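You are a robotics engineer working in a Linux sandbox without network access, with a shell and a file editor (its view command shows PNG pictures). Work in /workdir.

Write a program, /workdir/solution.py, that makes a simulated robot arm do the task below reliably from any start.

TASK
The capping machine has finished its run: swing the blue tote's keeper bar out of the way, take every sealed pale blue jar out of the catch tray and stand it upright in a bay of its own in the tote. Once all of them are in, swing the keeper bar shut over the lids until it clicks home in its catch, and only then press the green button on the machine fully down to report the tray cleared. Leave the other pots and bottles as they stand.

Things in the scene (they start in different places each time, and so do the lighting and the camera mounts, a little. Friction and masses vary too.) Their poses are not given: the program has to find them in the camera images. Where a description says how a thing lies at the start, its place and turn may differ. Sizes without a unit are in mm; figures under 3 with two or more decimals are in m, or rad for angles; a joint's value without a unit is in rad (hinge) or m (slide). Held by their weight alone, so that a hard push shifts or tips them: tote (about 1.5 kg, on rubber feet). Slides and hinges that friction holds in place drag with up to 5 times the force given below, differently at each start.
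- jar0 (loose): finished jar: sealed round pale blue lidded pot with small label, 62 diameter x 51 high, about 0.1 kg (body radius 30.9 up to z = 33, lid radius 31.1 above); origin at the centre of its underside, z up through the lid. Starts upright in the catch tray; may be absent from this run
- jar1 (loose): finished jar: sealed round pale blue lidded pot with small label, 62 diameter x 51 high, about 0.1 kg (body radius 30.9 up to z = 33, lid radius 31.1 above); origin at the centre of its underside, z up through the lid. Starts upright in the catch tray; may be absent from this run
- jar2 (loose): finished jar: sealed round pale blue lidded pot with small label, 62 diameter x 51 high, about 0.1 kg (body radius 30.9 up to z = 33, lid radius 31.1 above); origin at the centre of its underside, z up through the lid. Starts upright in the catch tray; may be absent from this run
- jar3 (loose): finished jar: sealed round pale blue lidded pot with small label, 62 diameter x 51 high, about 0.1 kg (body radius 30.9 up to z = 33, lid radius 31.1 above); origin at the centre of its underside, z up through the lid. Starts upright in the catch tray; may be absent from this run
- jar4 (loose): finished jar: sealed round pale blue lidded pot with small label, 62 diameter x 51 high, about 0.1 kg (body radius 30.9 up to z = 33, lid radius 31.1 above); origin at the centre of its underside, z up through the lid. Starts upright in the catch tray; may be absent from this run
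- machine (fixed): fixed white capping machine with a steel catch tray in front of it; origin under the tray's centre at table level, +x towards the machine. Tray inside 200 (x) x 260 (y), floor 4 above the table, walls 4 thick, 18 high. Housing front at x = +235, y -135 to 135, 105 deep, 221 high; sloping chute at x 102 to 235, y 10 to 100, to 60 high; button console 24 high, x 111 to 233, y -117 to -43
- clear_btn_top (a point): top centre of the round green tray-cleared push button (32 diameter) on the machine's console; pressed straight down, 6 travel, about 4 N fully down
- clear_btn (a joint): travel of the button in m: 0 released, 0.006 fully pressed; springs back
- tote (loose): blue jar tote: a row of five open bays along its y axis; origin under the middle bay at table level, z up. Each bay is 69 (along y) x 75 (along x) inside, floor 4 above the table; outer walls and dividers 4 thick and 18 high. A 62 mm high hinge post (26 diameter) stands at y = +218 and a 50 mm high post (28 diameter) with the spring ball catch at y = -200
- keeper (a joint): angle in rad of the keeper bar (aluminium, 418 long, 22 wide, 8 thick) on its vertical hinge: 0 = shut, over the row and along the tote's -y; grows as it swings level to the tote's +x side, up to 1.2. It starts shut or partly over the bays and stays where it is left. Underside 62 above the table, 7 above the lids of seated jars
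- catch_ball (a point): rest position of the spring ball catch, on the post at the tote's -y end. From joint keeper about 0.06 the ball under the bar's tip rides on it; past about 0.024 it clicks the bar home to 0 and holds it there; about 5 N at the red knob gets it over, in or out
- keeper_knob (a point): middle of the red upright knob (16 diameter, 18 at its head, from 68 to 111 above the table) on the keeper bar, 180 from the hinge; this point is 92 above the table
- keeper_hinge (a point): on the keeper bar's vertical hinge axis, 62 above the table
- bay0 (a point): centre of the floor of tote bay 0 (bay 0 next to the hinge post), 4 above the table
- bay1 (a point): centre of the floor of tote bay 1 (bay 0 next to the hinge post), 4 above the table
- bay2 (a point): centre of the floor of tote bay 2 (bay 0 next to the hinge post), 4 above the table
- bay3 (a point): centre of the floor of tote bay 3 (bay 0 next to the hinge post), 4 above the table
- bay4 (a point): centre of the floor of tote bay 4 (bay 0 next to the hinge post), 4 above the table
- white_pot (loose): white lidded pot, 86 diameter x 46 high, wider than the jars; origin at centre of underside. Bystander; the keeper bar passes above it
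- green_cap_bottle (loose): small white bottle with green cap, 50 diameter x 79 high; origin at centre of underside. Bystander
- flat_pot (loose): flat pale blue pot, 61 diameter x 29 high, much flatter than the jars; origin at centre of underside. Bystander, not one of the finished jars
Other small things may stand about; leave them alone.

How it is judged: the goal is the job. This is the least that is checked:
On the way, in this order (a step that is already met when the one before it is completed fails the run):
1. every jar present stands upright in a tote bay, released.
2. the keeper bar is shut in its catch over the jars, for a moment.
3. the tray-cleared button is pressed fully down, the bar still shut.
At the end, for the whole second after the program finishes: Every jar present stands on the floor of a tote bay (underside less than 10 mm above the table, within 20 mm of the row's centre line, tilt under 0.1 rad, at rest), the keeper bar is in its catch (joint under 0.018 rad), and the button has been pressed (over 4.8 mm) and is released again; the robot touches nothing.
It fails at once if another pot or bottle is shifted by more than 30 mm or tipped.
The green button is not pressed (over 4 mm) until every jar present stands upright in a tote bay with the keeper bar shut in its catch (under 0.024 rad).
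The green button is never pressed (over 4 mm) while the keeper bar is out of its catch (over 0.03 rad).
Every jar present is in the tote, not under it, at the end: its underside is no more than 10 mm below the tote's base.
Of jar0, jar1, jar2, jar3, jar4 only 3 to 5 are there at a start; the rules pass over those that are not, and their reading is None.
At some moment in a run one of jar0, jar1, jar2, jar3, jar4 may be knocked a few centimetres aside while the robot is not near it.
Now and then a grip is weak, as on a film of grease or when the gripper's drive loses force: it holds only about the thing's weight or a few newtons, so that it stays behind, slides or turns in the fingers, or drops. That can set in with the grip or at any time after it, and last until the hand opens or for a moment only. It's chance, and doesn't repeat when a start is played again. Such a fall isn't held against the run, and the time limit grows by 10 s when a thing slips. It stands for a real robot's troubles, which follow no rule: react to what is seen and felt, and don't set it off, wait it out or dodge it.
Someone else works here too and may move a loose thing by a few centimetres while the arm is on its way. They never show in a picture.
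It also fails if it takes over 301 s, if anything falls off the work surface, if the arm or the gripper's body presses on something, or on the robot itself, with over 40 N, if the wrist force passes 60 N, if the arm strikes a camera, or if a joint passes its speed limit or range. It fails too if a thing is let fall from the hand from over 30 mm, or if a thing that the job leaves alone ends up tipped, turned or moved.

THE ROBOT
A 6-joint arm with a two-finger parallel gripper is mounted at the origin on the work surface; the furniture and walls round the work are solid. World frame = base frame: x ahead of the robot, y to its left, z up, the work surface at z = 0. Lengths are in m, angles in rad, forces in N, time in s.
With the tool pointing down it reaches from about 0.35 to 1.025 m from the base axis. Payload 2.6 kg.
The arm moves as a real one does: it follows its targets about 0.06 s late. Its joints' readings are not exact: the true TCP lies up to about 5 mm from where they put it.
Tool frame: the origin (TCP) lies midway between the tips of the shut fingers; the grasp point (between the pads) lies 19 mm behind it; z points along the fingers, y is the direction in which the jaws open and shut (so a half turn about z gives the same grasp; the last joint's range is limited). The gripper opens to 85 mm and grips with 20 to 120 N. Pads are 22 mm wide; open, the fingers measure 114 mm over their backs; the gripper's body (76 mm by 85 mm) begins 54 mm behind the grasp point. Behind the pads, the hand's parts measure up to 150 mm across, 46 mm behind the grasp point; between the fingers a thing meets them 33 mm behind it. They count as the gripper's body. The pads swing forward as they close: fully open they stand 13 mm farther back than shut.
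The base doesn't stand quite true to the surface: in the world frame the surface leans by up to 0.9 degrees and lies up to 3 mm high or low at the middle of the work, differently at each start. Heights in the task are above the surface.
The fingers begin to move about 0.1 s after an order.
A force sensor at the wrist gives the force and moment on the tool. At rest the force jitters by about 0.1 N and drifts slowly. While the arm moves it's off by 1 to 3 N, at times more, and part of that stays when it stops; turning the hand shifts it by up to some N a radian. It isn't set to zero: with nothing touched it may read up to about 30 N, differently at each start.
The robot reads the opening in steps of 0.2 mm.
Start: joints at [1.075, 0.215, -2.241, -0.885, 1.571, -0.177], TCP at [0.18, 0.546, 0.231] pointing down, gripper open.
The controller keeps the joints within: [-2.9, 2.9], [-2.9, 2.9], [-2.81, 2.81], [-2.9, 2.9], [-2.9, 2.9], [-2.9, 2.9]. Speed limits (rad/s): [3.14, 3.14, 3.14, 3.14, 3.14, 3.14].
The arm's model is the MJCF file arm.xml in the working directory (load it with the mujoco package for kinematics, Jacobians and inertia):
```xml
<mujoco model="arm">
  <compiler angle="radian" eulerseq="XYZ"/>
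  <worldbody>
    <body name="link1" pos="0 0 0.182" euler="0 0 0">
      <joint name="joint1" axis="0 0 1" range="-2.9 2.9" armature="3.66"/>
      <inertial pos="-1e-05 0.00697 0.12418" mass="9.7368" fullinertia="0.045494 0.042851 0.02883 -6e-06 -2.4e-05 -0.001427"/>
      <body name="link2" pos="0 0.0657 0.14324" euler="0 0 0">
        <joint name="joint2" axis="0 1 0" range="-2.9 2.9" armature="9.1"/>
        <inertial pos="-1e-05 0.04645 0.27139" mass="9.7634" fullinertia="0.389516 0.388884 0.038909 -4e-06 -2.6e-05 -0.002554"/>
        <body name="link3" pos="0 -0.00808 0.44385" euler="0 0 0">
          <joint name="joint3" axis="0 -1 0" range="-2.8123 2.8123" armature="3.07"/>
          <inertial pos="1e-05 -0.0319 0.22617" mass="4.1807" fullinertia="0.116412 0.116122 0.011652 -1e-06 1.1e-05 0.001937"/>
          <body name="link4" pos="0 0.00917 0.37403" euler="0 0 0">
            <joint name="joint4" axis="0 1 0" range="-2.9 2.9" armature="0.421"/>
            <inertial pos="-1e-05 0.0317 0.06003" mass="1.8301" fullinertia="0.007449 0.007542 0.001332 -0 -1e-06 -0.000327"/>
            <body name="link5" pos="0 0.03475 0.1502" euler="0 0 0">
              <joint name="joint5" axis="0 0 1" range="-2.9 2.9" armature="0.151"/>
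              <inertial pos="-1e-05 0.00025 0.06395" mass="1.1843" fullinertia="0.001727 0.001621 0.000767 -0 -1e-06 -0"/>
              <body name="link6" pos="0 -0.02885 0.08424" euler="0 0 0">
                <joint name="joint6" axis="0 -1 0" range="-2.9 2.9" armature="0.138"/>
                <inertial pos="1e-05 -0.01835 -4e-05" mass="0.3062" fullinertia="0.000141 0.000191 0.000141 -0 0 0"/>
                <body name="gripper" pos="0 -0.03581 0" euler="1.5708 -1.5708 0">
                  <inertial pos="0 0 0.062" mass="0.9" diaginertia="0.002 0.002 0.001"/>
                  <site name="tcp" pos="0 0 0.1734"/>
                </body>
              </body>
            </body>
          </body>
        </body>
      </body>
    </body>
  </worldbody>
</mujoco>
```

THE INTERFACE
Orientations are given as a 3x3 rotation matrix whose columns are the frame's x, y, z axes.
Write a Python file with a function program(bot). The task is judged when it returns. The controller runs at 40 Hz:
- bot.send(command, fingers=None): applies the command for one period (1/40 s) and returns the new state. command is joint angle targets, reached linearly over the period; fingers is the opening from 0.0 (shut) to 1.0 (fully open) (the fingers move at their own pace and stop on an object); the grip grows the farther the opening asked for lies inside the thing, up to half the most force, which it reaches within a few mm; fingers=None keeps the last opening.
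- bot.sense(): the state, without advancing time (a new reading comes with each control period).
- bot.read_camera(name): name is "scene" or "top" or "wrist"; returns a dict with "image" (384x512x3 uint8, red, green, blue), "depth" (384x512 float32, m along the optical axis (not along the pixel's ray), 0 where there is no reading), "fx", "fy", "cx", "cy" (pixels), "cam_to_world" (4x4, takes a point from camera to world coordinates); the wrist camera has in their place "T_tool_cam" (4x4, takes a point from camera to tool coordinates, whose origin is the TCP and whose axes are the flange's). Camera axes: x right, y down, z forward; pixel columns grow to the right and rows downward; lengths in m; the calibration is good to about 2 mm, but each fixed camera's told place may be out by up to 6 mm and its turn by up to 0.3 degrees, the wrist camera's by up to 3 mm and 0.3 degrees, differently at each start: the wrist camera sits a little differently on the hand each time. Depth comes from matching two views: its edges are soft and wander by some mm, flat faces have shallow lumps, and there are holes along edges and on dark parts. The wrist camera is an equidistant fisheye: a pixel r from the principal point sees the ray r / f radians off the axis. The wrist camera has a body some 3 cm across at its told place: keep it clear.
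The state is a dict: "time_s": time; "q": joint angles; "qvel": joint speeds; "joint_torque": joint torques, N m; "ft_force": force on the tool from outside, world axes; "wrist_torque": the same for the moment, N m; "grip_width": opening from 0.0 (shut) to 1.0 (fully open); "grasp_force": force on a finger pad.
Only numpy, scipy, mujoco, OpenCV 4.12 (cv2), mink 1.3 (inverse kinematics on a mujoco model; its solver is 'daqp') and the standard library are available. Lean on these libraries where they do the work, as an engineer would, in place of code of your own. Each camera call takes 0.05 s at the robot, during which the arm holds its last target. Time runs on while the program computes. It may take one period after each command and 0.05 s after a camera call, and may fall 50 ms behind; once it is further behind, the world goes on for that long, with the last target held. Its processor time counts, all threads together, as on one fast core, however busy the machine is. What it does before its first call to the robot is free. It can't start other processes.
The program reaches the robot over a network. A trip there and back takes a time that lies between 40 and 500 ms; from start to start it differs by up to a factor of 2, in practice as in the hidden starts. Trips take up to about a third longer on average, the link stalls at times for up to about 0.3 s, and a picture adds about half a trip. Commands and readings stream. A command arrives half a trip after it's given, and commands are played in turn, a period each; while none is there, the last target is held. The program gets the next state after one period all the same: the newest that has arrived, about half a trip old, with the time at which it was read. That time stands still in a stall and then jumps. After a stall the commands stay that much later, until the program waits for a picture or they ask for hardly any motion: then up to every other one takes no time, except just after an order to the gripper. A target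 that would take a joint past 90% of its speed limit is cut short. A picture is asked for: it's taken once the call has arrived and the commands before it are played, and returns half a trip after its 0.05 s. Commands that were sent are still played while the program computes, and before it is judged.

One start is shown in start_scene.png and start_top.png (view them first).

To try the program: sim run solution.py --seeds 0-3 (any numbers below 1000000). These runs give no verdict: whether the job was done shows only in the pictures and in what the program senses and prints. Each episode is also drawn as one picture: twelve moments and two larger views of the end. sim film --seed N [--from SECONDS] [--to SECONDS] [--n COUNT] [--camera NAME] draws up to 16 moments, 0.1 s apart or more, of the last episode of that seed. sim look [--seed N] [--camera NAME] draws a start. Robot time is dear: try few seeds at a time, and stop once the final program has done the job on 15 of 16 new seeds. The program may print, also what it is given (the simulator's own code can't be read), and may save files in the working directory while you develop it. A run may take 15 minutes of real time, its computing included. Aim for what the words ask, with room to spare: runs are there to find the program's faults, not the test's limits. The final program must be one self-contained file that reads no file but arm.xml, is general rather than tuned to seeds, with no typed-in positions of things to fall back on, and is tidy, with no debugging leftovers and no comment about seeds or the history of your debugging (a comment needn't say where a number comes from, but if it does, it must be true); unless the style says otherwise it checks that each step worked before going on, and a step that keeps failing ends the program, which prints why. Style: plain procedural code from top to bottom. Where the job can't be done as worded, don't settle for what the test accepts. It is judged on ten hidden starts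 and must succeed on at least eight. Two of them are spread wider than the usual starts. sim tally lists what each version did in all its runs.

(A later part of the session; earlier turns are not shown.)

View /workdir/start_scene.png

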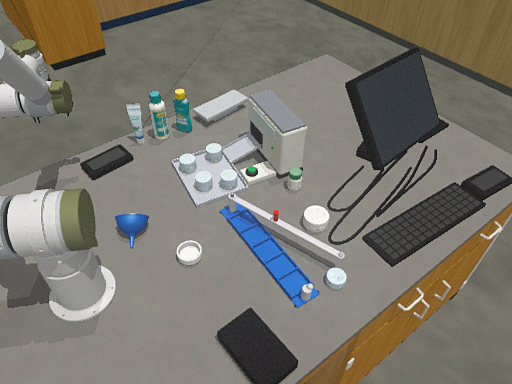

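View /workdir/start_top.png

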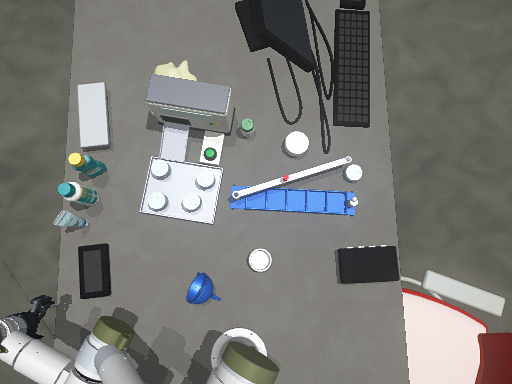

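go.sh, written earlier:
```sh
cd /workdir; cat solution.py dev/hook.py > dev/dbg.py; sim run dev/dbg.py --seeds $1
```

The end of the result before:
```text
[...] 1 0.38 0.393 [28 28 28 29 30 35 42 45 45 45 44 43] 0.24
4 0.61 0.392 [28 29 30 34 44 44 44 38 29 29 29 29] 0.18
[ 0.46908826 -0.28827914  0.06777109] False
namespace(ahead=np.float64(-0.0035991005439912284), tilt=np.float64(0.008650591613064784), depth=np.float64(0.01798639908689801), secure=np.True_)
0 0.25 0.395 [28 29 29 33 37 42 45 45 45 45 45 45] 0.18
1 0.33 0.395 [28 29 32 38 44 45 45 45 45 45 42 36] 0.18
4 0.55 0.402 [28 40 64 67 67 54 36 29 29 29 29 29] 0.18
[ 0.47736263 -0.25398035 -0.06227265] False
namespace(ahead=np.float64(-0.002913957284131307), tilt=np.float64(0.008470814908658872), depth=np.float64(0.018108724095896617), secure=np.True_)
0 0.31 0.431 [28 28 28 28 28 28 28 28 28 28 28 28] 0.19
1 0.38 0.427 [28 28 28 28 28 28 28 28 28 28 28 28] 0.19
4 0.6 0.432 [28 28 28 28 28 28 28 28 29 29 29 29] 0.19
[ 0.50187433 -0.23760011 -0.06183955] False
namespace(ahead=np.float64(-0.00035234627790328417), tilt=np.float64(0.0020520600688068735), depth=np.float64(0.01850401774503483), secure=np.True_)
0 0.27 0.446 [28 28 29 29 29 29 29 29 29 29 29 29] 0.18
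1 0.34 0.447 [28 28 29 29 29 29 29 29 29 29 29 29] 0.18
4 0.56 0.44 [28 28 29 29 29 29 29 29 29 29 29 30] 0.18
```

```bash
cd /workdir; rm dev/r_*; time sh dev/go.sh 0,12,25,30; grep -e plan_carry -e BLOCK -e hookerr -e lids_in -e secure=0 dev/r_*.txt
```

```text
seed 0: ran (132.47 s, 4.03 s of it while the program computed)
  peaks (forces smoothed over 0.04 s; joint_speed as a share of its limit): {'wrist_N': 30.52, 'joint_speed': 0.67}; upsets: ['jar1 knocked at 66.7 s']
  printed:
    keeper open at 0.85 rad
    25 s: 0 of 3 jars in the tote
    47 s: 1 of 3 jars in the tote
    70 s: 2 of 3 jars in the tote
    95 s: 3 of 3 jars in the tote
    keeper shut at -0.000 rad
    button pressed to its stop, 11.1 mm down
    tray cleared and reported
    log 367039
seed 12: ran (195.65 s, 6.53 s of it while the program computed)
  peaks (forces smoothed over 0.04 s; joint_speed as a share of its limit): {'wrist_N': 34.35, 'joint_speed': 0.68}; upsets: ['jar1 knocked at 15.2 s']
  printed:
    keeper open at 0.86 rad
    29 s: 0 of 5 jars in the tote
    51 s: 1 of 5 jars in the tote
    the jar has slipped out of the hand
    65 s: 1 of 5 jars in the tote
    87 s: 2 of 5 jars in the tote
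    110 s: 3 of 5 jars in the tote
    134 s: 4 of 5 jars in the tote
    159 s: 5 of 5 jars in the tote
    keeper shut at 0.003 rad
    button pressed to its stop, 10.4 mm down
    tray cleared and reported
    log 333869
seed 25: ran (153.34 s, 4.94 s of it while the program computed)
  peaks (forces smoothed over 0.04 s; joint_speed as a share of its limit): {'wrist_N': 33.67, 'joint_speed': 0.67}
  printed:
    keeper open at 0.85 rad
    24 s: 0 of 4 jars in the tote
    46 s: 1 of 4 jars in the tote
    69 s: 2 of 4 jars in the tote
    92 s: 3 of 4 jars in the tote
    117 s: 4 of 4 jars in the tote
    keeper shut at -0.001 rad
    button pressed to its stop, 8.3 mm down
    tray cleared and reported
    log 364447
seed 30: ran (160.88 s, 4.71 s of it while the program computed)
  peaks (forces smoothed over 0.04 s; joint_speed as a share of its limit): {'wrist_N': 29.96, 'joint_speed': 0.7}
  printed:
    keeper open at 0.85 rad
    26 s: 0 of 4 jars in the tote
    54 s: 1 of 4 jars in the tote
    77 s: 2 of 4 jars in the tote
    101 s: 3 of 4 jars in the tote
    125 s: 4 of 4 jars in the tote
    keeper shut at -0.001 rad
    button pressed to its stop, 6.9 mm down
    tray cleared and reported
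    log 318014
seed 0 drawn, picture: /workdir/pics/film_28_0.png
seed 12 drawn, picture: /workdir/pics/film_28_12.png
seed 25 drawn, picture: /workdir/pics/film_28_25.png
seed 30 drawn, picture: /workdir/pics/film_28_30.png
4 run
dev/r_318014.txt:32.1 plan_carry [0.5213 0.1809] [ 0.4322 -0.178 ] len 0.38 rmin 0.431 h [28 28 28 28 28 28 28 28 28 28 28 28]
dev/r_318014.txt:34.8 follow BLOCKED [ 0.437  -0.0192  0.0497 -1.6338]
dev/r_318014.txt:39.1 plan_carry [ 0.4775 -0.254 ] [ 0.4326 -0.1802] len 0.09 rmin 0.469 h [28 28 28 28 28 28 28 28 28 28 28 28]
dev/r_318014.txt:60.4 plan_carry [0.4212 0.2139] [ 0.428  -0.2528] len 0.49 rmin 0.417 h [29 29 29 29 29 28 33 40 42 42 35 29]
dev/r_318014.txt:83.3 plan_carry [0.54  0.296] [ 0.4233 -0.3257] len 0.66 rmin 0.409 h [28 29 29 29 29 29 33 41 41 41 35 39]
dev/r_318014.txt:107.2 plan_carry [0.4787 0.3706] [ 0.4185 -0.3986] len 0.79 rmin 0.420 h [28 28 28 28 28 28 30 39 39 29 35 48]
dev/r_318014.txt:128.0 lids_in_place [2057, 2111, 1949, 1634]
dev/r_318014.txt:147.0 lids_in_place [882, 982, 846, 696]
dev/r_333869.txt:36.0 plan_carry [0.4382 0.1796] [ 0.4614 -0.0888] len 0.27 rmin 0.446 h [28 28 29 29 29 29 29 29 29 29 29 29]
dev/r_333869.txt:71.8 plan_carry [0.5349 0.1912] [ 0.4568 -0.1614] len 0.39 rmin 0.428 h [28 28 28 28 28 28 28 28 28 28 28 28]
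dev/r_333869.txt:93.6 plan_carry [0.5471 0.2759] [ 0.4522 -0.234 ] len 0.54 rmin 0.425 h [29 29 29 28 28 28 28 28 28 29 29 29]
dev/r_333869.txt:116.3 plan_carry [0.4151 0.3398] [ 0.4475 -0.3067] len 0.68 rmin 0.420 h [28 28 28 28 28 28 28 33 41 37 34 40]
dev/r_333869.txt:141.0 plan_carry [0.5234 0.3576] [ 0.4426 -0.3798] len 0.76 rmin 0.422 h [28 28 28 28 28 28 28 28 28 28 29 29]
dev/r_333869.txt:161.6 lids_in_place [1758, 2089, 2134, 1889, 1656]
dev/r_333869.txt:180.5 lids_in_place [753, 888, 1035, 874, 766]
dev/r_364447.txt:31.1 plan_carry [0.489  0.0643] [ 0.414  -0.2189] len 0.33 rmin 0.395 h [29 29 33 38 44 45 45 45 45 44 41 36]
dev/r_364447.txt:53.1 plan_carry [0.5481 0.1608] [ 0.419  -0.2917] len 0.51 rmin 0.405 h [28 28 28 28 43 65 70 70 65 65 68 68]
dev/r_364447.txt:74.8 plan_carry [0.4506 0.2346] [ 0.4242 -0.3646] len 0.61 rmin 0.396 h [29 29 29 29 32 42 43 43 42 36 47 48]
dev/r_364447.txt:98.5 plan_carry [0.5604 0.2525] [ 0.429  -0.4372] len 0.74 rmin 0.399 h [28 28 28 28 29 52 58 44 37 29 56 68]
dev/r_364447.txt:119.2 lids_in_place [2090, 2109, 1986, 1624]
dev/r_364447.txt:139.0 lids_in_place [937, 952, 880, 667]
dev/r_367039.txt:31.5 plan_carry [0.492  0.1534] [ 0.4048 -0.1978] len 0.38 rmin 0.393 h [28 28 28 29 30 35 42 45 45 45 44 43]
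dev/r_367039.txt:52.9 plan_carry [0.45   0.2424] [ 0.4076 -0.2707] len 0.52 rmin 0.398 h [50 50 47 36 31 51 67 67 67 68 69 69]
dev/r_367039.txt:76.6 plan_carry [0.582  0.2759] [ 0.4107 -0.3434] len 0.68 rmin 0.397 h [28 28 28 28 29 43 67 67 68 69 69 69]
dev/r_367039.txt:97.5 lids_in_place [2037, 1984, 1905]
dev/r_367039.txt:116.2 lids_in_place [876, 873, 831]

real	4m29.890s
user	0m0.047s
sys	0m0.009s
```

```bash
cd /workdir; python dev/lg.py 318014 34.1 34.7 2; python dev/lg.py 367039 123 131.5 14; python dev/show.py 318014 23.5 26 >/dev/null
```

View /workdir/dev/m.png

```text
34.12 [ 0.437  -0.0113  0.0471 -1.6338] z 0.0501 [ 3.5 -7.2  7.8] w 60.3 g 65.4
34.16 [ 0.4344 -0.0219  0.0471 -1.6338] z 0.0501 [ 2.7 -7.9  7.4] w 60.3 g 65.4
34.22 [ 0.432  -0.0323  0.0471 -1.6338] z 0.0500 [ 2.7 -7.2  6.6] w 60.3 g 65.4
34.27 [ 0.43   -0.0427  0.0471 -1.6338] z 0.0499 [2.3 2.1 8.3] w 60.3 g 69.6
34.31 [ 0.4304 -0.0431  0.0476 -1.6338] z 0.0495 [ 0.7 -6.8  5.4] w 60.3 g 65.4
34.37 [ 0.433  -0.0335  0.0484 -1.6338] z 0.0498 [ 2.6 -8.9  6.4] w 60.3 g 65.4
34.41 [ 0.4357 -0.024   0.0493 -1.6338] z 0.0497 [  1.1 -10.9   7.2] w 60.3 g 65.4
34.47 [ 0.437  -0.0192  0.0497 -1.6338] z 0.0494 [  3.9 -18.4   8.5] w 60.3 g 65.4
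34.52 [ 0.437  -0.0192  0.0497 -1.6338] z 0.0491 [ 1.1 -5.4  6.3] w 60.3 g 65.4
34.57 [ 0.437  -0.0192  0.0497 -1.6338] z 0.0499 [ 4.1 -7.   6.2] w 60.3 g 65.4
34.62 [ 0.437  -0.0192  0.0497 -1.6338] z 0.0512 [ 4.  -5.5  8.8] w 60.3 g 65.4
34.67 [ 0.437  -0.0192  0.0497 -1.6338] z 0.0505 [  3.1 -10.1   6.7] w 60.3 g 65.4
123.05 [ 0.58    0.092   0.0482 -2.1176] z 0.0483 [  2.3   1.3 -14.2] w 0.0 g 0.0
123.68 [ 0.58    0.092   0.0468 -2.1176] z 0.0468 [  2.4   1.1 -13.9] w 0.0 g 0.0
124.33 [ 0.58    0.092   0.0454 -2.1176] z 0.0455 [  2.4   1.6 -14.3] w 0.0 g 0.0
124.96 [ 0.58    0.092   0.044  -2.1176] z 0.0440 [  2.4   1.1 -14.3] w 0.0 g 0.0
125.59 [ 0.58    0.092   0.0426 -2.1176] z 0.0427 [  2.5   1.4 -14. ] w 0.0 g 0.0
126.22 [ 0.58    0.092   0.0412 -2.1176] z 0.0412 [  1.4   0.5 -13.3] w -0.0 g 0.5
126.85 [ 0.58    0.092   0.0398 -2.1176] z 0.0399 [  2.2   1.  -12.6] w -0.0 g 0.9
127.48 [ 0.58    0.092   0.0384 -2.1176] z 0.0384 [  2.2   1.1 -12. ] w -0.0 g 1.2
128.13 [ 0.58    0.092   0.037  -2.1176] z 0.0370 [  3.7   0.8 -11.4] w 0.0 g 1.5
128.76 [ 0.58    0.092   0.0356 -2.1176] z 0.0356 [  4.1   0.5 -10.6] w 0.0 g 1.8
129.39 [ 0.58    0.092   0.0342 -2.1176] z 0.0351 [-3.7  0.5  0.9] w 0.0 g 7.7
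129.75 [ 0.58    0.092   0.0409 -2.1176] z 0.0351 [-3.7  0.4  1. ] w 0.0 g 7.8
130.10 [ 0.58    0.092   0.1213 -2.1176] z 0.0896 [  2.2   1.2 -15.1] w 0.0 g 0.0
130.45 [ 0.58    0.092   0.14   -2.1176] z 0.1380 [  1.8   1.  -14.4] w 0.0 g 0.0
130.80 [ 0.58    0.092   0.14   -2.1176] z 0.1385 [  2.1   0.9 -14.5] w 0.0 g 0.0
```

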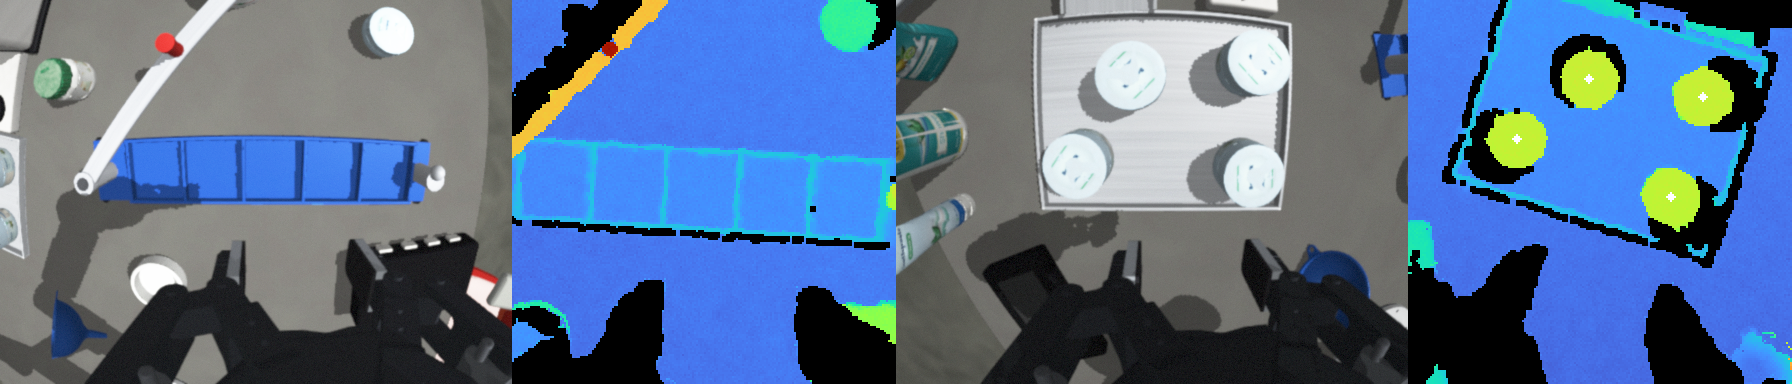

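```bash
cd /workdir; grep -c CATCH_POST solution.py; PYTHONPATH=dev python - <<'E' &&
from ed import edit
edit(
("KNOB_ARM = 0.180\n","CATCH_POST = np.array([0.0, -0.200])\nKNOB_ARM = 0.180\n"),
("def hand_clearance(",'''def obstacle_map(rig):
    """The height map without specks, and with the tote's posts, which look too thin, drawn in."""
    heights = cv2.medianBlur(rig.heights, 3)
    for post, height in ((HINGE, 0.074), (CATCH_POST, 0.058)):
        under = distance(MAP_XY, to_table(rig.tote, post)) < 0.015
        heights[under] = np.maximum(heights[under], height)
    return heights


def hand_clearance('''),
("""    heights = cv2.medianBlur(rig.heights, 3)
    reach""","""    heights = obstacle_map(rig)
    reach"""),
("def highest_within(rig, radius)","def highest_within(heights, radius)"),
("cv2.dilate(cv2.medianBlur(rig.heights, 3), disc)","cv2.dilate(heights, disc)"),
("""    ground = np.maximum(highest_within(rig, JAR_RADIUS + 0.014), highest_within(rig, 0.05) - 0.02)
    ground = np.maximum(np.maximum(ground, highest_within(rig, 0.09) - 0.06), WALL_TOP)
""","""    obstacles = obstacle_map(rig)
    ground = np.max([highest_within(obstacles, JAR_RADIUS + 0.013),     # under the jar,
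                     highest_within(obstacles, 0.058) - 0.027,          # the fingertips
                     highest_within(obstacles, 0.09) - 0.06],           # and the knuckles
                    axis=0, initial=WALL_TOP)
"""),
("""    bare = ((highest_within(rig, JAR_RADIUS + 0.018) < 0.011) & (rig.heights > -0.01)
            & (highest_within(rig, 0.075) < 0.028)""","""    obstacles = obstacle_map(rig)
    bare = ((highest_within(obstacles, JAR_RADIUS + 0.018) < 0.011) & (obstacles > -0.01)
            & (highest_within(obstacles, 0.075) < 0.028)"""),
("""        bottomed = feel_down(rig, button[2] - 0.014, unloaded, 9.0, step=0.0007)
        sunk = button[2] - rig.hand[2]
""","""        feel_down(rig, button[2] - 0.009, unloaded, 1.0)
        touched_at = rig.hand[2]
        bottomed = feel_down(rig, button[2] - 0.017, unloaded, 9.0, step=0.0007)
        sunk = min(touched_at, button[2] + 0.002) - rig.hand[2]
"""),
("sunk > 0.003:","sunk > 0.004:"),
("button[2] + 0.005, speed","button[2] + 0.004, speed"))
E
python dev/t2.py 2>&1 | tail -3
cat > dev/drop.py <<'E'

_carry=carry;_cmd=command;_S=dict(n=0,at=None);_rng=np.random.default_rng()
def command(rig,h):
    if _S['at'] is not None and distance(h[:2],_S['p'])>_S['at'] and h[2]<0.0475:
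        rig.opening=0.066;_S['at']=None;_S['k']=12;print('  test drop at',h)
    elif _S.get('k'):
        _S['k']-=1
        if not _S['k']: rig.opening=0.0521
    _cmd(rig,h)
def carry(rig,goal,yaw,held):
    _S['n']+=1
    if _S['n']%2 and _S['n']<8: _S['p']=rig.hand[:2];_S['at']=_rng.choice([_rng.uniform(.02,.12),_rng.uniform(.3,.995)*distance(goal,rig.hand[:2])])
    _carry(rig,goal,yaw,held);_S['at']=None
    if _S.get('k'): hold(rig,.6)
def shut_keeper(*a): raise RuntimeError('test over')
E
sed -i 's/heights=D\[.heights.\],hand=h/heights=D["heights"],hand=h,tote=tote/' dev/t2.py; python dev/t2.py | tail -3 && rm dev/r_* && cat solution.py dev/hook.py dev/drop.py > dev/droptest.py && sim run dev/droptest.py --seeds 5,8,9
```

```text
0
    under = distance(MAP_XY, to_table(rig.tote, post)) < 0.015
                                      ^^^^^^^^
AttributeError: 'types.SimpleNamespace' object has no attribute 'tote'
0 0.4 0.44 [57 57 55 44 32 28 28 28 32 49 71 80] 0.3
1 0.46 0.435 [58 58 57 45 32 28 28 28 34 45 69 91] 0.22
4 0.68 0.421 [58 58 44 29 28 28 32 35 33 31 53 77] 0.21
seed 5: ran (109.5 s, 3.68 s of it while the program computed)
  peaks (forces smoothed over 0.04 s; joint_speed as a share of its limit): {'wrist_N': 9.22, 'joint_speed': 0.68}; upsets: ['jar4 knocked at 56.1 s']
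  printed:
    keeper open at 0.85 rad
    25 s: 0 of 3 jars in the tote
    47 s: 1 of 3 jars in the tote
    68 s: 2 of 3 jars in the tote
      test drop at [ 0.5625  0.3201  0.0472 -1.647 ]
    the jar has slipped out of the hand
    86 s: 2 of 3 jars in the tote
    108 s: 3 of 3 jars in the tote
    stopped: test over
    log 343457
seed 8: ran (210.07 s, 7.71 s of it while the program computed)
  peaks (forces smoothed over 0.04 s; joint_speed as a share of its limit): {'wrist_N': 11.2, 'joint_speed': 0.68}; upsets: ['tote was moved 16 mm at 4.3 s', 'jar4 knocked at 15.6 s']
  printed:
    keeper open at 0.84 rad
    26 s: 0 of 4 jars in the tote
      test drop at [ 0.4673  0.1061  0.047  -1.1239]
    the jar has slipped out of the hand
    44 s: 0 of 4 jars in the tote
    69 s: 1 of 4 jars in the tote
      test drop at [ 0.5022  0.2526  0.0468 -1.2854]
    the jar has slipped out of the hand
    90 s: 1 of 4 jars in the tote
    118 s: 2 of 4 jars in the tote
    149 s: 3 of 4 jars in the tote
    159 s: 3 of 4 jars in the tote
    169 s: 3 of 4 jars in the tote
    179 s: 3 of 4 jars in the tote
    189 s: 3 of 4 jars in the tote
    198 s: 3 of 4 jars in the tote
    209 s: 3 of 4 jars in the tote
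    stopped: 1 of 4 jars are lost, on their side or will not go in
    log 349190
seed 9: ran (147.16 s, 5.26 s of it while the program computed)
  peaks (forces smoothed over 0.04 s; joint_speed as a share of its limit): {'wrist_N': 30.41, 'joint_speed': 0.66}; upsets: ['tote was moved 22 mm at 3.8 s', 'jar3 knocked at 47.5 s']
  printed:
    keeper open at 0.85 rad
    24 s: 0 of 4 jars in the tote
    the jar has shifted in the fingers: setting it down
    39 s: 0 of 4 jars in the tote
    60 s: 1 of 4 jars in the tote
      test drop at [ 0.5114  0.0855  0.0474 -1.5035]
    the jar has slipped out of the hand
    76 s: 1 of 4 jars in the tote
    99 s: 2 of 4 jars in the tote
    121 s: 3 of 4 jars in the tote
    146 s: 4 of 4 jars in the tote
    stopped: test over
    log 354736
seed 5 drawn, picture: /workdir/pics/film_31_5.png
seed 8 drawn, picture: /workdir/pics/film_31_8.png
seed 9 drawn, picture: /workdir/pics/film_31_9.png
3 run
```

```bash
cd /workdir; awk '$1>25&&$1<162' dev/r_349190.txt | grep -e bay_of.None -e pick -e carry -e BLOCK -e in_hand; awk '$1>29&&$1<40' dev/r_354736.txt; python dev/show.py 349190 42 90 118 149
```

View /workdir/dev/m.png

View /workdir/pics/film_31_8.png

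```text
25.6 bay_of None [0.0003 0.4455] top 0.0580 tilt 0.008 flat True
25.6 bay_of None [-0.0768  0.6368] top 0.0570 tilt 0.008 flat True
25.6 bay_of None [-0.0687  0.5289] top 0.0575 tilt 0.013 flat True
25.6 bay_of None [0.0226 0.6267] top 0.0577 tilt 0.007 flat True
31.1 pick True
31.9 jar_in_hand ahead=-0.0022 tilt=0.005 depth=0.0179 secure=1.0
31.9 plan_carry [0.5163 0.1381] [ 0.4577 -0.2299] len 0.41 rmin 0.416 h [29 29 29 29 29 28 29 29 30 30 30 29]
43.6 bay_of None [-0.0772  0.6377] top 0.0570 tilt 0.004 flat True
43.6 bay_of None [-0.0691  0.5288] top 0.0574 tilt 0.015 flat True
43.6 bay_of None [0.0224 0.6271] top 0.0575 tilt 0.005 flat True
43.6 bay_of None [-0.0493  0.2758] top 0.0622 tilt 0.102 flat False
49.7 pick True
50.6 jar_in_hand ahead=-0.002 tilt=0.0056 depth=0.0177 secure=1.0
50.6 plan_carry [0.448  0.2242] [ 0.4578 -0.2303] len 0.47 rmin 0.406 h [49 49 49 44 53 70 74 74 74 64 42 30]
55.2 jar_in_hand ahead=-0.002 tilt=0.0042 depth=0.0177 secure=1.0
68.8 bay_of None [-0.0776  0.6369] top 0.0570 tilt 0.007 flat True
68.8 bay_of None [0.0223 0.6269] top 0.0575 tilt 0.007 flat True
68.8 bay_of None [-0.045   0.2633] top 0.0579 tilt 0.290 flat False
75.3 pick True
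76.6 jar_in_hand ahead=-0.0021 tilt=0.0031 depth=0.0178 secure=1.0
76.6 plan_carry [0.5428 0.3226] [ 0.4561 -0.3031] len 0.66 rmin 0.407 h [28 28 28 28 29 51 71 72 72 52 41 41]
89.7 bay_of None [-0.0762  0.6382] top 0.0570 tilt 0.007 flat True
89.7 bay_of None [-0.0366  0.5235] top 0.0577 tilt 0.008 flat True
89.7 bay_of None [-0.0493  0.2818] top 0.0614 tilt 0.210 flat False
95.7 pick True
96.6 jar_in_hand ahead=-0.002 tilt=0.004 depth=0.0176 secure=1.0
96.6 plan_carry [0.4801 0.2183] [ 0.4562 -0.3032] len 0.54 rmin 0.407 h [29 29 29 39 65 73 74 73 56 40 40 41]
101.5 jar_in_hand ahead=-0.002 tilt=0.0031 depth=0.0176 secure=1.0
118.3 bay_of None [-0.0774  0.6373] top 0.0570 tilt 0.006 flat True
125.6 pick True
126.4 jar_in_hand ahead=-0.0018 tilt=0.0036 depth=0.0176 secure=1.0
126.4 plan_carry [0.4417 0.3355] [ 0.4547 -0.3758] len 0.72 rmin 0.407 h [28 28 29 29 36 66 70 70 48 30 36 41]
132.5 jar_in_hand ahead=-0.0018 tilt=0.002 depth=0.0176 secure=1.0
29.5 pick True
30.7 jar_in_hand ahead=-0.0017 tilt=0.0067 depth=0.0428 secure=0.0
31.1 plan_carry [0.4987 0.1071] [0.41  0.098] len 0.09 rmin 0.422 h [28 28 28 28 28 28 28 28 28 28 28 28]
36.8 fit_walls [ 0.4733 -0.285   0.0667] 0.97 n=3858
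39.3 bay_of None [0.1582 0.4111] top 0.0581 tilt 0.010 flat True
39.3 bay_of None [0.0369 0.5648] top 0.0566 tilt 0.017 flat True
39.3 bay_of None [0.0582 0.3927] top 0.0572 tilt 0.012 flat True
39.3 bay_of None [0.0896 0.4914] top 0.0575 tilt 0.014 flat True
39.3 plan_grip xy=[0.6039 0.1357] height=0.0231 yaw=-1.5041 opening=0.077 room=0.0172 | top 0.0581 tilt 0.010
39.3 plan_grip xy=[0.4728 0.2809] height=0.0216 yaw=-1.5041 opening=0.077 room=0.0333 | top 0.0566 tilt 0.017
39.3 plan_grip xy=[0.5053 0.1106] height=0.0222 yaw=-1.5914 opening=0.077 room=0.0162 | top 0.0572 tilt 0.012
39.3 plan_grip xy=[0.5302 0.2112] height=0.0225 yaw=-1.5041 opening=0.077 room=0.0329 | top 0.0575 tilt 0.014
39.3 plan_grip xy=[0.5053 0.1106] height=0.0222 yaw=-1.5914 opening=0.077 room=0.0162 | top 0.0572 tilt 0.012
42.0083 namespace(xy=array([0.44289374, 0.33480932]), top=np.float64(0.05700278519125055), slope=array([-0.00013109, -0.004156  ]), tilt=np.float64(0.004158047362619261), flat=np.True_)
42.0083 namespace(xy=array([0.44858094, 0.22578517]), top=np.float64(0.0574406217536939), slope=array([ 0.00764554, -0.01304603]), tilt=np.float64(0.015120130911566073), flat=np.True_)
42.0083 namespace(xy=array([0.54224225, 0.32208863]), top=np.float64(0.057537944658612894), slope=array([0.00433224, 0.00221015]), tilt=np.float64(0.0048634082050480745), flat=np.True_)
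89.65 namespace(xy=array([0.48168843, 0.2198546 ]), top=np.float64(0.05687874880379137), slope=array([ 0.01987326, -0.00593092]), tilt=np.float64(0.02073642013400176), flat=np.True_)
89.65 namespace(xy=array([0.44729663, 0.33507993]), top=np.float64(0.05610280557110744), slope=array([ 0.00545579, -0.00574725]), tilt=np.float64(0.007924258408527441), flat=np.True_)
89.65 namespace(xy=array([ 0.46275281, -0.02145318]), top=np.float64(0.06135557678676364), slope=array([ 0.13683145, -0.16311527]), tilt=np.float64(0.20977487739726733), flat=np.False_)
118.275 namespace(xy=array([ 0.50628102, -0.30682212]), top=np.float64(0.05716506596311962), slope=array([-0.00044157, -0.00249752]), tilt=np.float64(0.0025362513558361134), flat=np.True_)
118.275 namespace(xy=array([ 0.50646062, -0.2326419 ]), top=np.float64(0.05623585854847787), slope=array([-0.01466255, -0.00735617]), tilt=np.float64(0.01640290749333069), flat=np.True_)
148.7583 namespace(xy=array([ 0.50448368, -0.37896439]), top=np.float64(0.057154446631936556), slope=array([-0.00273739, -0.0090939 ]), tilt=np.float64(0.009496676339999625), flat=np.True_)
148.7583 namespace(xy=array([ 0.50721131, -0.2350625 ]), top=np.float64(0.0556655793334518), slope=array([-0.00991609, -0.00077737]), tilt=np.float64(0.00994619014494693), flat=np.True_)
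148.7583 namespace(xy=array([ 0.50610134, -0.30659016]), top=np.float64(0.056096804841467195), slope=array([-0.00591649, -0.02468557]), tilt=np.float64(0.0253792393012877), flat=np.True_)
```

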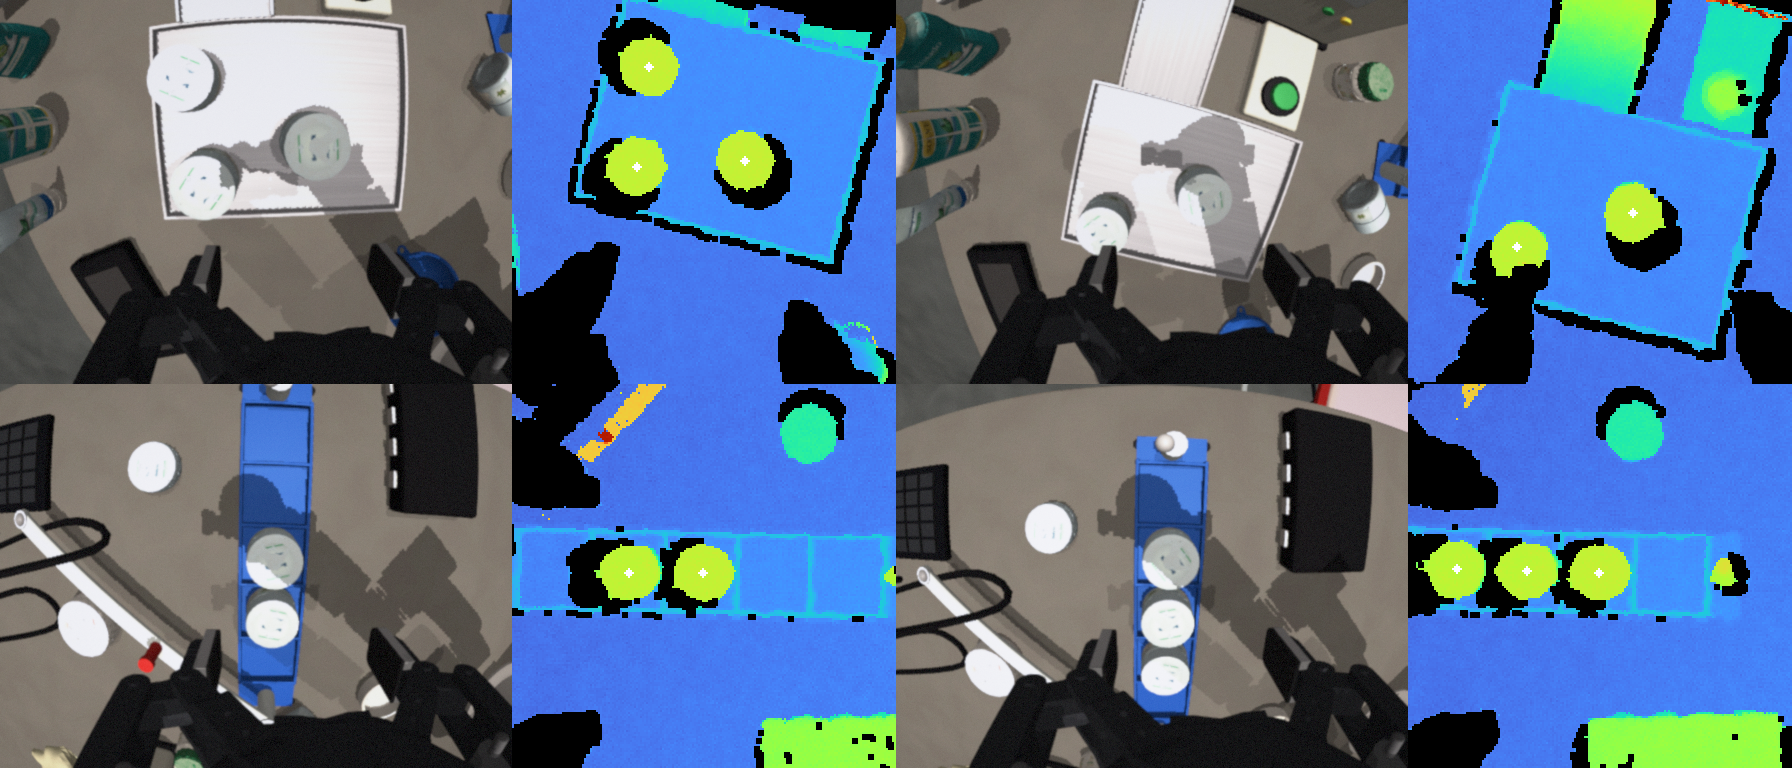

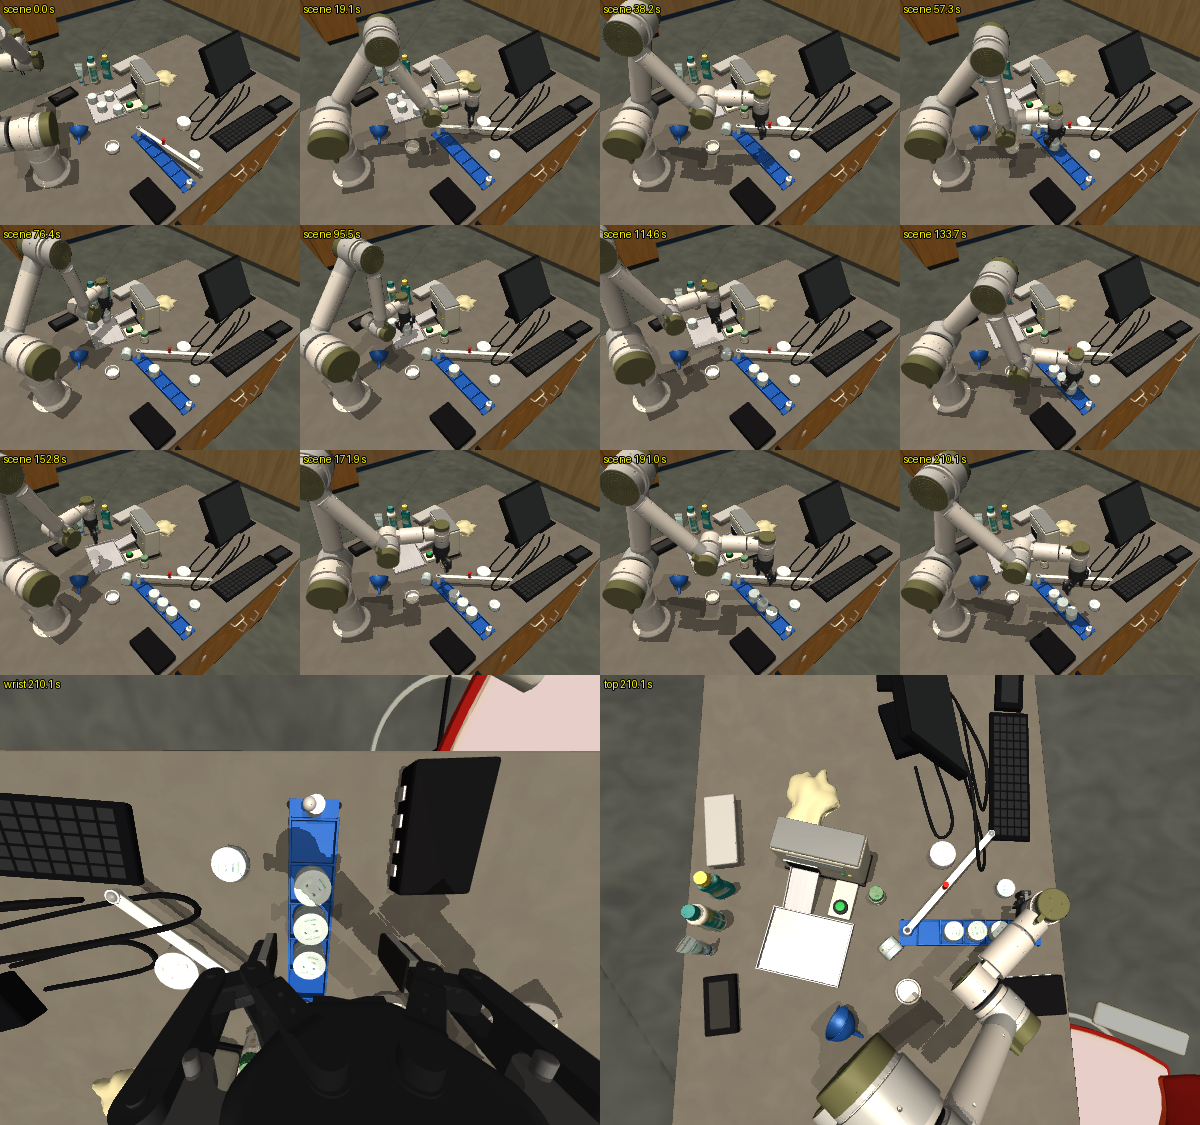

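```bash
cd /workdir; PYTHONPATH=dev python - <<'E' &&
from ed import edit
s=open('solution.py').read()
def part(a,b): return s[s.index(a):s.index(b)]
edit(
("BAYS[bay] - [0.05, 0])","BAYS[bay] - [0.075, 0])"),
(" and is_new and distance(jar.xy, rig.last_held) < 0.3:"," and is_new:"),
(part("def put_aside","def carry("),'''def set_down(rig, held):
    """Lower the jar until it is felt to stand, and let go."""
    if held is not None:
        unloaded = feel(rig)
        move(rig, height=min(FLOOR + 0.006 + held.depth, rig.hand[2]), speed=0.02, force_limit=5)
        feel_down(rig, max(held.depth - 0.008, 0.008), unloaded, 2.5, step=0.0015)
    let_go(rig)


'''),
("def lower_into_bay",'''def put_aside(rig, held):
    """Stand the jar on the nearest bare spot, to be gripped afresh."""
    carry(rig, nearest_bare_spot(rig), rig.hand[3], held)
    set_down(rig, check_hand(rig)[0])


def lower_into_bay'''),
("def stow(rig, bay):","def stow(rig, jar, bay):"),
("            stow(rig, bay)","            stow(rig, jar, bay)"),
('''    held, _ = check_hand(rig)
    for _ in range(4):
''','''    held, _ = check_hand(rig)
    if held is not None and not held.secure and jar.tilt < 0.08:
        print("the jar has shifted in the fingers: putting it back")
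        set_down(rig, held)
        return
    for _ in range(4):
'''),
("        put_aside(rig, held)\n\n\ndef stow_all","        print(\"the jar cannot go in as it is held: setting it aside\")\n        put_aside(rig, held)\n\n\ndef stow_all"),
('''        if not standing:
            continue
''','''        if not standing:
            if failures >= 2:
                raise RuntimeError("a jar lies on its side" if loose else "a jar cannot be found")
            continue
'''),
('''jars are lost, on their side or will not go in")''','''jars will not go into the tote")'''))
E
cat > dev/lean.py <<'E'

_low=lower_into_bay;_ok=open_keeper;_off=[(-.02,0),None,(0,-.02),None,(.012,-.012)]
def lower_into_bay(rig,held):
    o=_off.pop(0) if _off else None
    if o is None: return _low(rig,held)
    print('  test lean',o);move(rig,rig.hand[:2]+o);move(rig,height=WALL_TOP+.005+held.depth);settle(rig);return True
def open_keeper(rig):
    global shut_keeper
    shut_keeper(rig,set());_ok(rig)
    def shut_keeper(*a): raise RuntimeError('test over')
E
rm dev/r_*; cat solution.py dev/hook.py dev/lean.py > dev/leantest.py && python -c "import py_compile as p;p.compile('dev/leantest.py',doraise=True)" && grep -q "def set_down" solution.py && sim run dev/leantest.py --seeds 15;  grep -v -e fit_walls -e 'keeper_angle 0.[1-9]' -e 'top 0.05[5-8].* tilt 0.0' dev/r_*.txt
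```

```text
seed 15: ran (249.02 s, 10.12 s of it while the program computed)
  peaks (forces smoothed over 0.04 s; joint_speed as a share of its limit): {'wrist_N': 35.52, 'joint_speed': 0.68}; upsets: ['jar3 knocked at 34.1 s']
  printed:
    keeper shut at -0.001 rad
    keeper open at 0.84 rad
    52 s: 0 of 3 jars in the tote
      test lean (-0.02, 0)
    71 s: 0 of 3 jars in the tote
    the jar met something on its way into bay 1
      test lean (0, -0.02)
    96 s: 0 of 3 jars in the tote
    the jar cannot go in as it is held: setting it aside
    117 s: 0 of 3 jars in the tote
    136 s: 1 of 3 jars in the tote
      test lean (0.012, -0.012)
    155 s: 1 of 3 jars in the tote
    the jar cannot go in as it is held: setting it aside
    174 s: 1 of 3 jars in the tote
    195 s: 2 of 3 jars in the tote
    the jar has slipped out of the hand
    209 s: 2 of 3 jars in the tote
    the jar has shifted in the fingers: putting it back
    224 s: 2 of 3 jars in the tote
    248 s: 3 of 3 jars in the tote
    stopped: test over
    log 342900
seed 15 drawn, picture: /workdir/pics/film_32_15.png
1 run
0.0 find_button None
0.0 find_button [0.6664 0.0884 0.0404]
0.0 find_button [0.6664 0.0884 0.0404]
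11.5 calibrate_wrist_camera [0.0003 0.0013] [0.0042 0.0115 0.9999 0.0002]
12.6 keeper_angle    hand [ 0.4624 -0.2831  0.22   -0.0221] F [-1.3812 -2.8972  4.2421]
12.6 lids_in_place []
19.0 keeper_angle 0.0611
19.0 keeper_angle    hand [ 0.4751 -0.2461  0.087  -1.5281] F [-2.6661 -3.0941  7.5652]
19.4 keeper_angle 0.0649
19.4 keeper_angle    hand [ 0.4751 -0.2461  0.086  -1.5281] F [-3.0676 -2.2903 11.9772]
19.9 keeper_angle 0.0651
19.9 keeper_angle    hand [ 0.4751 -0.246   0.0854 -1.5281] F [-3.6194 -1.3908 17.3947]
20.4 keeper_angle 0.0656
20.4 keeper_angle    hand [ 0.4734 -0.2458  0.0851 -1.5371] F [-3.7508 -0.2799 14.0477]
20.9 keeper_angle 0.0685
20.9 keeper_angle    hand [ 0.4734 -0.2456  0.0846 -1.5371] F [-3.7871  1.1284 17.2049]
21.4 keeper_angle 0.0654
21.4 keeper_angle    hand [ 0.4718 -0.2453  0.0842 -1.5461] F [-2.6596 -2.3105 14.3903]
21.9 keeper_angle 0.0693
21.9 keeper_angle    hand [ 0.4718 -0.2452  0.0837 -1.5461] F [-3.9187 -0.3361 18.5072]
22.4 keeper_angle 0.0613
22.4 keeper_angle    hand [ 0.4702 -0.245   0.0835 -1.5551] F [-2.5929 -5.8634 15.0997]
22.9 keeper_angle 0.0571
22.9 keeper_angle    hand [ 0.4686 -0.2451  0.0831 -1.5641] F [-2.7751 -5.2648 17.7691]
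23.4 keeper_angle 0.0531
23.4 keeper_angle    hand [ 0.467  -0.2452  0.0828 -1.5731] F [ 1.3869 -5.3174 15.82  ]
23.9 keeper_angle 0.0487
23.9 keeper_angle    hand [ 0.4654 -0.2453  0.0824 -1.5821] F [ 4.5713 -4.9494 15.5181]
24.4 keeper_angle 0.0458
24.4 keeper_angle    hand [ 0.4637 -0.2453  0.082  -1.5911] F [ 6.3242 -4.2238 16.2202]
24.9 keeper_angle 0.0390
24.9 keeper_angle    hand [ 0.4621 -0.2453  0.0816 -1.6001] F [ 7.2678 -3.7913 17.5294]
25.4 keeper_angle 0.0216
25.4 keeper_angle    hand [ 0.4605 -0.2452  0.0813 -1.6091] F [-5.6145  0.3995 31.8891]
25.9 keeper_angle 0.0164
25.9 keeper_angle    hand [ 0.4589 -0.2449  0.082  -1.6181] F [-2.869  -1.3354 32.0674]
26.5 keeper_angle 0.0077
26.5 keeper_angle    hand [ 0.4573 -0.2446  0.0826 -1.6271] F [-6.0674 -0.6687 39.1643]
27.0 keeper_angle 0.0031
27.0 keeper_angle    hand [ 0.4557 -0.2443  0.0836 -1.6361] F [ 7.4257 -7.9643 20.984 ]
30.4 keeper_angle -0.0010
30.4 keeper_angle    hand [ 0.4625 -0.2842  0.22   -0.0223] F [-1.2488 -2.7618  4.2548]
30.4 lids_in_place []
30.9 keeper_angle -0.0011
30.9 keeper_angle    hand [ 0.4624 -0.2845  0.22   -0.024 ] F [-1.2363 -2.8307  4.2463]
30.9 free_swing 0.8700
35.5 keeper_angle 0.0004
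35.5 keeper_angle    hand [ 0.4644 -0.2461  0.087  -1.5889] F [-0.9283 -5.0251 -2.7823]
36.0 keeper_angle 0.0021
36.0 keeper_angle    hand [ 0.4644 -0.2461  0.086  -1.5889] F [-1.5731 -4.5523 -7.4709]
36.6 keeper_angle -0.0013
36.6 keeper_angle    hand [ 0.4644 -0.2462  0.085  -1.5889] F [-11.8872   3.3146  10.7273]
37.1 keeper_angle 0.0034
37.1 keeper_angle    hand [ 0.4644 -0.2457  0.0842 -1.5889] F [-12.773    4.5388  14.9722]
37.6 keeper_angle 0.0053
37.6 keeper_angle    hand [ 0.466  -0.2452  0.0838 -1.5799] F [-11.585   -0.0349  17.973 ]
38.1 keeper_angle 0.0115
38.1 keeper_angle    hand [ 0.4677 -0.2449  0.0835 -1.5709] F [-10.54    -1.8022  17.5923]
38.6 keeper_angle 0.0286
38.6 keeper_angle    hand [ 0.4693 -0.2448  0.0832 -1.5619] F [-5.3399 -2.8312 11.9357]
39.1 keeper_angle 0.0269
39.1 keeper_angle    hand [ 0.4693 -0.2447  0.0825 -1.5619] F [-8.7983 -0.6589 23.5228]
39.6 keeper_angle 0.0419
39.6 keeper_angle    hand [ 0.4709 -0.2444  0.0826 -1.5529] F [-1.8139 -3.6181 10.6496]
40.1 keeper_angle 0.0534
40.1 keeper_angle    hand [ 0.4725 -0.2444  0.0818 -1.5439] F [-2.9728 -1.7527 16.3064]
40.6 keeper_angle 0.0626
40.6 keeper_angle    hand [ 0.4741 -0.2442  0.0814 -1.5349] F [-4.2399 -1.3997 16.7875]
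41.1 keeper_angle 0.0705
41.1 keeper_angle    hand [ 0.4757 -0.2439  0.0811 -1.5259] F [-4.1083 -1.289  17.5077]
41.6 keeper_angle 0.0834
41.6 keeper_angle    hand [ 0.4773 -0.2436  0.0808 -1.5169] F [-4.3219 -1.0298 18.7343]
48.9 keeper_angle    hand [ 0.4625 -0.2841  0.22   -0.0236] F [-1.3984 -2.8627  4.1142]
48.9 free_swing 0.8700
58.2 pick True
59.1 jar_in_hand ahead=-0.0025 tilt=0.0038 depth=0.018 secure=1.0
59.1 plan_carry [0.5842 0.0898] [ 0.3891 -0.2095] len 0.40 rmin 0.406 h [39 39 39 44 52 59 59 59 59 58 51 43]
63.2 jar_in_hand ahead=-0.0025 tilt=0.0026 depth=0.018 secure=1.0
71.3 bay_of None [-0.0066  0.0702] top 0.0641 tilt 0.296 flat True
71.3 plan_grip xy=[ 0.4531 -0.2137] height=0.0291 yaw=-1.5942 opening=0.085 room=0.0593 | top 0.0641 tilt 0.296
71.3 plan_grip xy=[ 0.4531 -0.2137] height=0.0291 yaw=-1.5942 opening=0.085 room=0.0593 | top 0.0641 tilt 0.296
74.3 plan_grip xy=[ 0.4525 -0.2145] height=0.0296 yaw=-1.5942 opening=0.085 room=0.0595 | top 0.0646 tilt 0.292
77.5 pick True
78.5 jar_in_hand ahead=-0.0033 tilt=0.005 depth=0.0183 secure=1.0
78.5 plan_carry [ 0.4525 -0.2145] [ 0.3893 -0.2094] len 0.08 rmin 0.442 h [32 32 32 32 32 32 32 32 32 32 32 32]
80.4 jar_in_hand ahead=-0.0032 tilt=0.0046 depth=0.0183 secure=1.0
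83.8 feel_down False hand [ 0.4635 -0.2138  0.0323 -1.5942] above lowest -0.0010 F [-0.2882 -0.199   0.6593]
84.5 follow BLOCKED [ 0.4639 -0.2143  0.0308 -1.5942]
85.5 jar_in_hand ahead=-0.0034 tilt=0.0048 depth=0.0183 secure=1.0
85.5 plan_carry [ 0.4639 -0.2143] [ 0.3893 -0.2094] len 0.10 rmin 0.442 h [29 29 29 29 29 29 29 29 29 29 29 29]
87.3 jar_in_hand ahead=-0.0035 tilt=0.0061 depth=0.0184 secure=1.0
95.7 bay_of None [-0.0034  0.0644] top 0.0653 tilt 0.311 flat True
95.7 plan_grip xy=[ 0.4604 -0.2245] height=0.0303 yaw=-1.5946 opening=0.085 room=0.0621 | top 0.0653 tilt 0.311
95.7 plan_grip xy=[ 0.4604 -0.2245] height=0.0303 yaw=-1.5946 opening=0.085 room=0.0621 | top 0.0653 tilt 0.311
98.7 plan_grip xy=[ 0.4584 -0.2254] height=0.031 yaw=-1.5946 opening=0.085 room=0.0632 | top 0.0660 tilt 0.315
101.9 pick True
102.7 jar_in_hand ahead=0.0004 tilt=0.2811 depth=0.0266 secure=0.0
102.7 plan_carry [ 0.4584 -0.2254] [ 0.38  -0.214] len 0.08 rmin 0.436 h [29 29 29 29 29 29 29 29 29 29 29 29]
104.7 jar_in_hand ahead=0.0004 tilt=0.2778 depth=0.0265 secure=0.0
108.6 feel_down True hand [ 0.38   -0.214   0.026  -1.5946] above lowest 0.0075 F [-1.0388 -0.4518  6.646 ]
116.9 bay_of None [-0.0841  0.0673] top 0.0533 tilt 0.007 flat True
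116.9 plan_grip xy=[ 0.3799 -0.2152] height=0.0183 yaw=-1.5945 opening=0.077 room=0.0808 | top 0.0533 tilt 0.007
116.9 plan_grip xy=[ 0.3799 -0.2152] height=0.0183 yaw=-1.5945 opening=0.077 room=0.0808 | top 0.0533 tilt 0.007
119.9 plan_grip xy=[ 0.3796 -0.2158] height=0.018 yaw=-1.5945 opening=0.077 room=0.0794 | top 0.0527 tilt 0.013
122.6 pick True
123.5 jar_in_hand ahead=-0.0028 tilt=0.0031 depth=0.0182 secure=1.0
123.5 plan_carry [ 0.3796 -0.2158] [ 0.3892 -0.2095] len 0.01 rmin 0.437 h [28 28 28 28 28 28 28 28 28 28 28 28]
124.9 jar_in_hand ahead=-0.0029 tilt=0.0027 depth=0.0182 secure=1.0
128.3 feel_down False hand [ 0.4635 -0.2134  0.0322 -1.5945] above lowest -0.0010 F [ 0.1486 -0.1829  0.8409]
129.9 feel_down True hand [ 0.4635 -0.2134  0.0222 -1.5945] above lowest 0.0040 F [-1.4854  1.3526  7.6911]
141.6 pick True
142.5 jar_in_hand ahead=-0.0026 tilt=0.0013 depth=0.018 secure=1.0
142.5 plan_carry [0.4837 0.1408] [ 0.3876 -0.2826] len 0.44 rmin 0.407 h [29 29 29 37 52 58 58 58 51 43 41 41]
146.7 jar_in_hand ahead=-0.0025 tilt=0.0032 depth=0.0181 secure=1.0
155.3 bay_of None [0.0076 0.0016] top 0.0640 tilt 0.274 flat True
155.3 plan_grip xy=[ 0.4702 -0.2868] height=0.029 yaw=-1.5945 opening=0.085 room=0.0292 | top 0.0640 tilt 0.274
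155.3 plan_grip xy=[ 0.4702 -0.2868] height=0.029 yaw=-1.5945 opening=0.085 room=0.0292 | top 0.0640 tilt 0.274
158.7 plan_grip xy=[ 0.4693 -0.2901] height=0.0296 yaw=-1.5945 opening=0.085 room=0.0288 | top 0.0646 tilt 0.267
161.2 pick True
162.1 jar_in_hand ahead=0.0003 tilt=0.2428 depth=0.0254 secure=0.0
162.1 plan_carry [ 0.4693 -0.2901] [ 0.55 -0.29] len 0.09 rmin 0.552 h [29 29 29 29 29 29 29 29 29 29 29 29]
164.2 jar_in_hand ahead=0.0004 tilt=0.2422 depth=0.0254 secure=0.0
168.0 feel_down True hand [ 0.55   -0.29    0.0249 -1.5945] above lowest 0.0075 F [-1.5125 -0.1026  5.3639]
174.1 bay_of None [ 0.0868 -0.0042] top 0.0528 tilt 0.006 flat True
174.1 plan_grip xy=[ 0.5492 -0.2905] height=0.018 yaw=-1.5951 opening=0.077 room=0.0367 | top 0.0528 tilt 0.006
174.1 plan_grip xy=[ 0.5492 -0.2905] height=0.018 yaw=-1.5951 opening=0.077 room=0.0367 | top 0.0528 tilt 0.006
177.6 plan_grip xy=[ 0.5508 -0.2911] height=0.0181 yaw=-1.5951 opening=0.077 room=0.0343 | top 0.0531 tilt 0.015
180.8 pick True
182.1 jar_in_hand ahead=-0.0028 tilt=0.0033 depth=0.018 secure=1.0
182.1 plan_carry [ 0.5508 -0.2911] [ 0.3875 -0.2823] len 0.17 rmin 0.479 h [29 29 29 29 29 29 29 29 29 29 29 29]
184.5 jar_in_hand ahead=-0.0028 tilt=0.0071 depth=0.0181 secure=1.0
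187.9 feel_down False hand [ 0.4612 -0.2863  0.0321 -1.5951] above lowest -0.0010 F [-0.103  -0.6474  0.6961]
189.6 feel_down True hand [ 0.4612 -0.2863  0.0221 -1.5951] above lowest 0.0040 F [-0.5138 -0.344   2.8626]
201.2 pick True
214.1 pick True
215.3 jar_in_hand ahead=-0.0016 tilt=0.0269 depth=0.031 secure=0.0
217.8 feel_down True hand [ 0.5614  0.2262  0.0335 -1.5946] above lowest 0.0105 F [-2.3263 -1.6861 10.2715]
229.5 pick True
230.7 jar_in_hand ahead=-0.0031 tilt=0.0006 depth=0.0178 secure=1.0
230.7 plan_carry [0.563 0.226] [ 0.3857 -0.3555] len 0.63 rmin 0.406 h [28 28 28 28 35 56 59 58 47 41 43 56]
236.3 jar_in_hand ahead=-0.003 tilt=0.0011 depth=0.0179 secure=1.0
240.3 feel_down False hand [ 0.4589 -0.36    0.0319 -1.5953] above lowest -0.0010 F [0.6955 0.1357 0.6818]
241.6 feel_down True hand [ 0.4589 -0.36    0.0229 -1.5953] above lowest 0.0050 F [0.9558 0.3292 2.5486]
```

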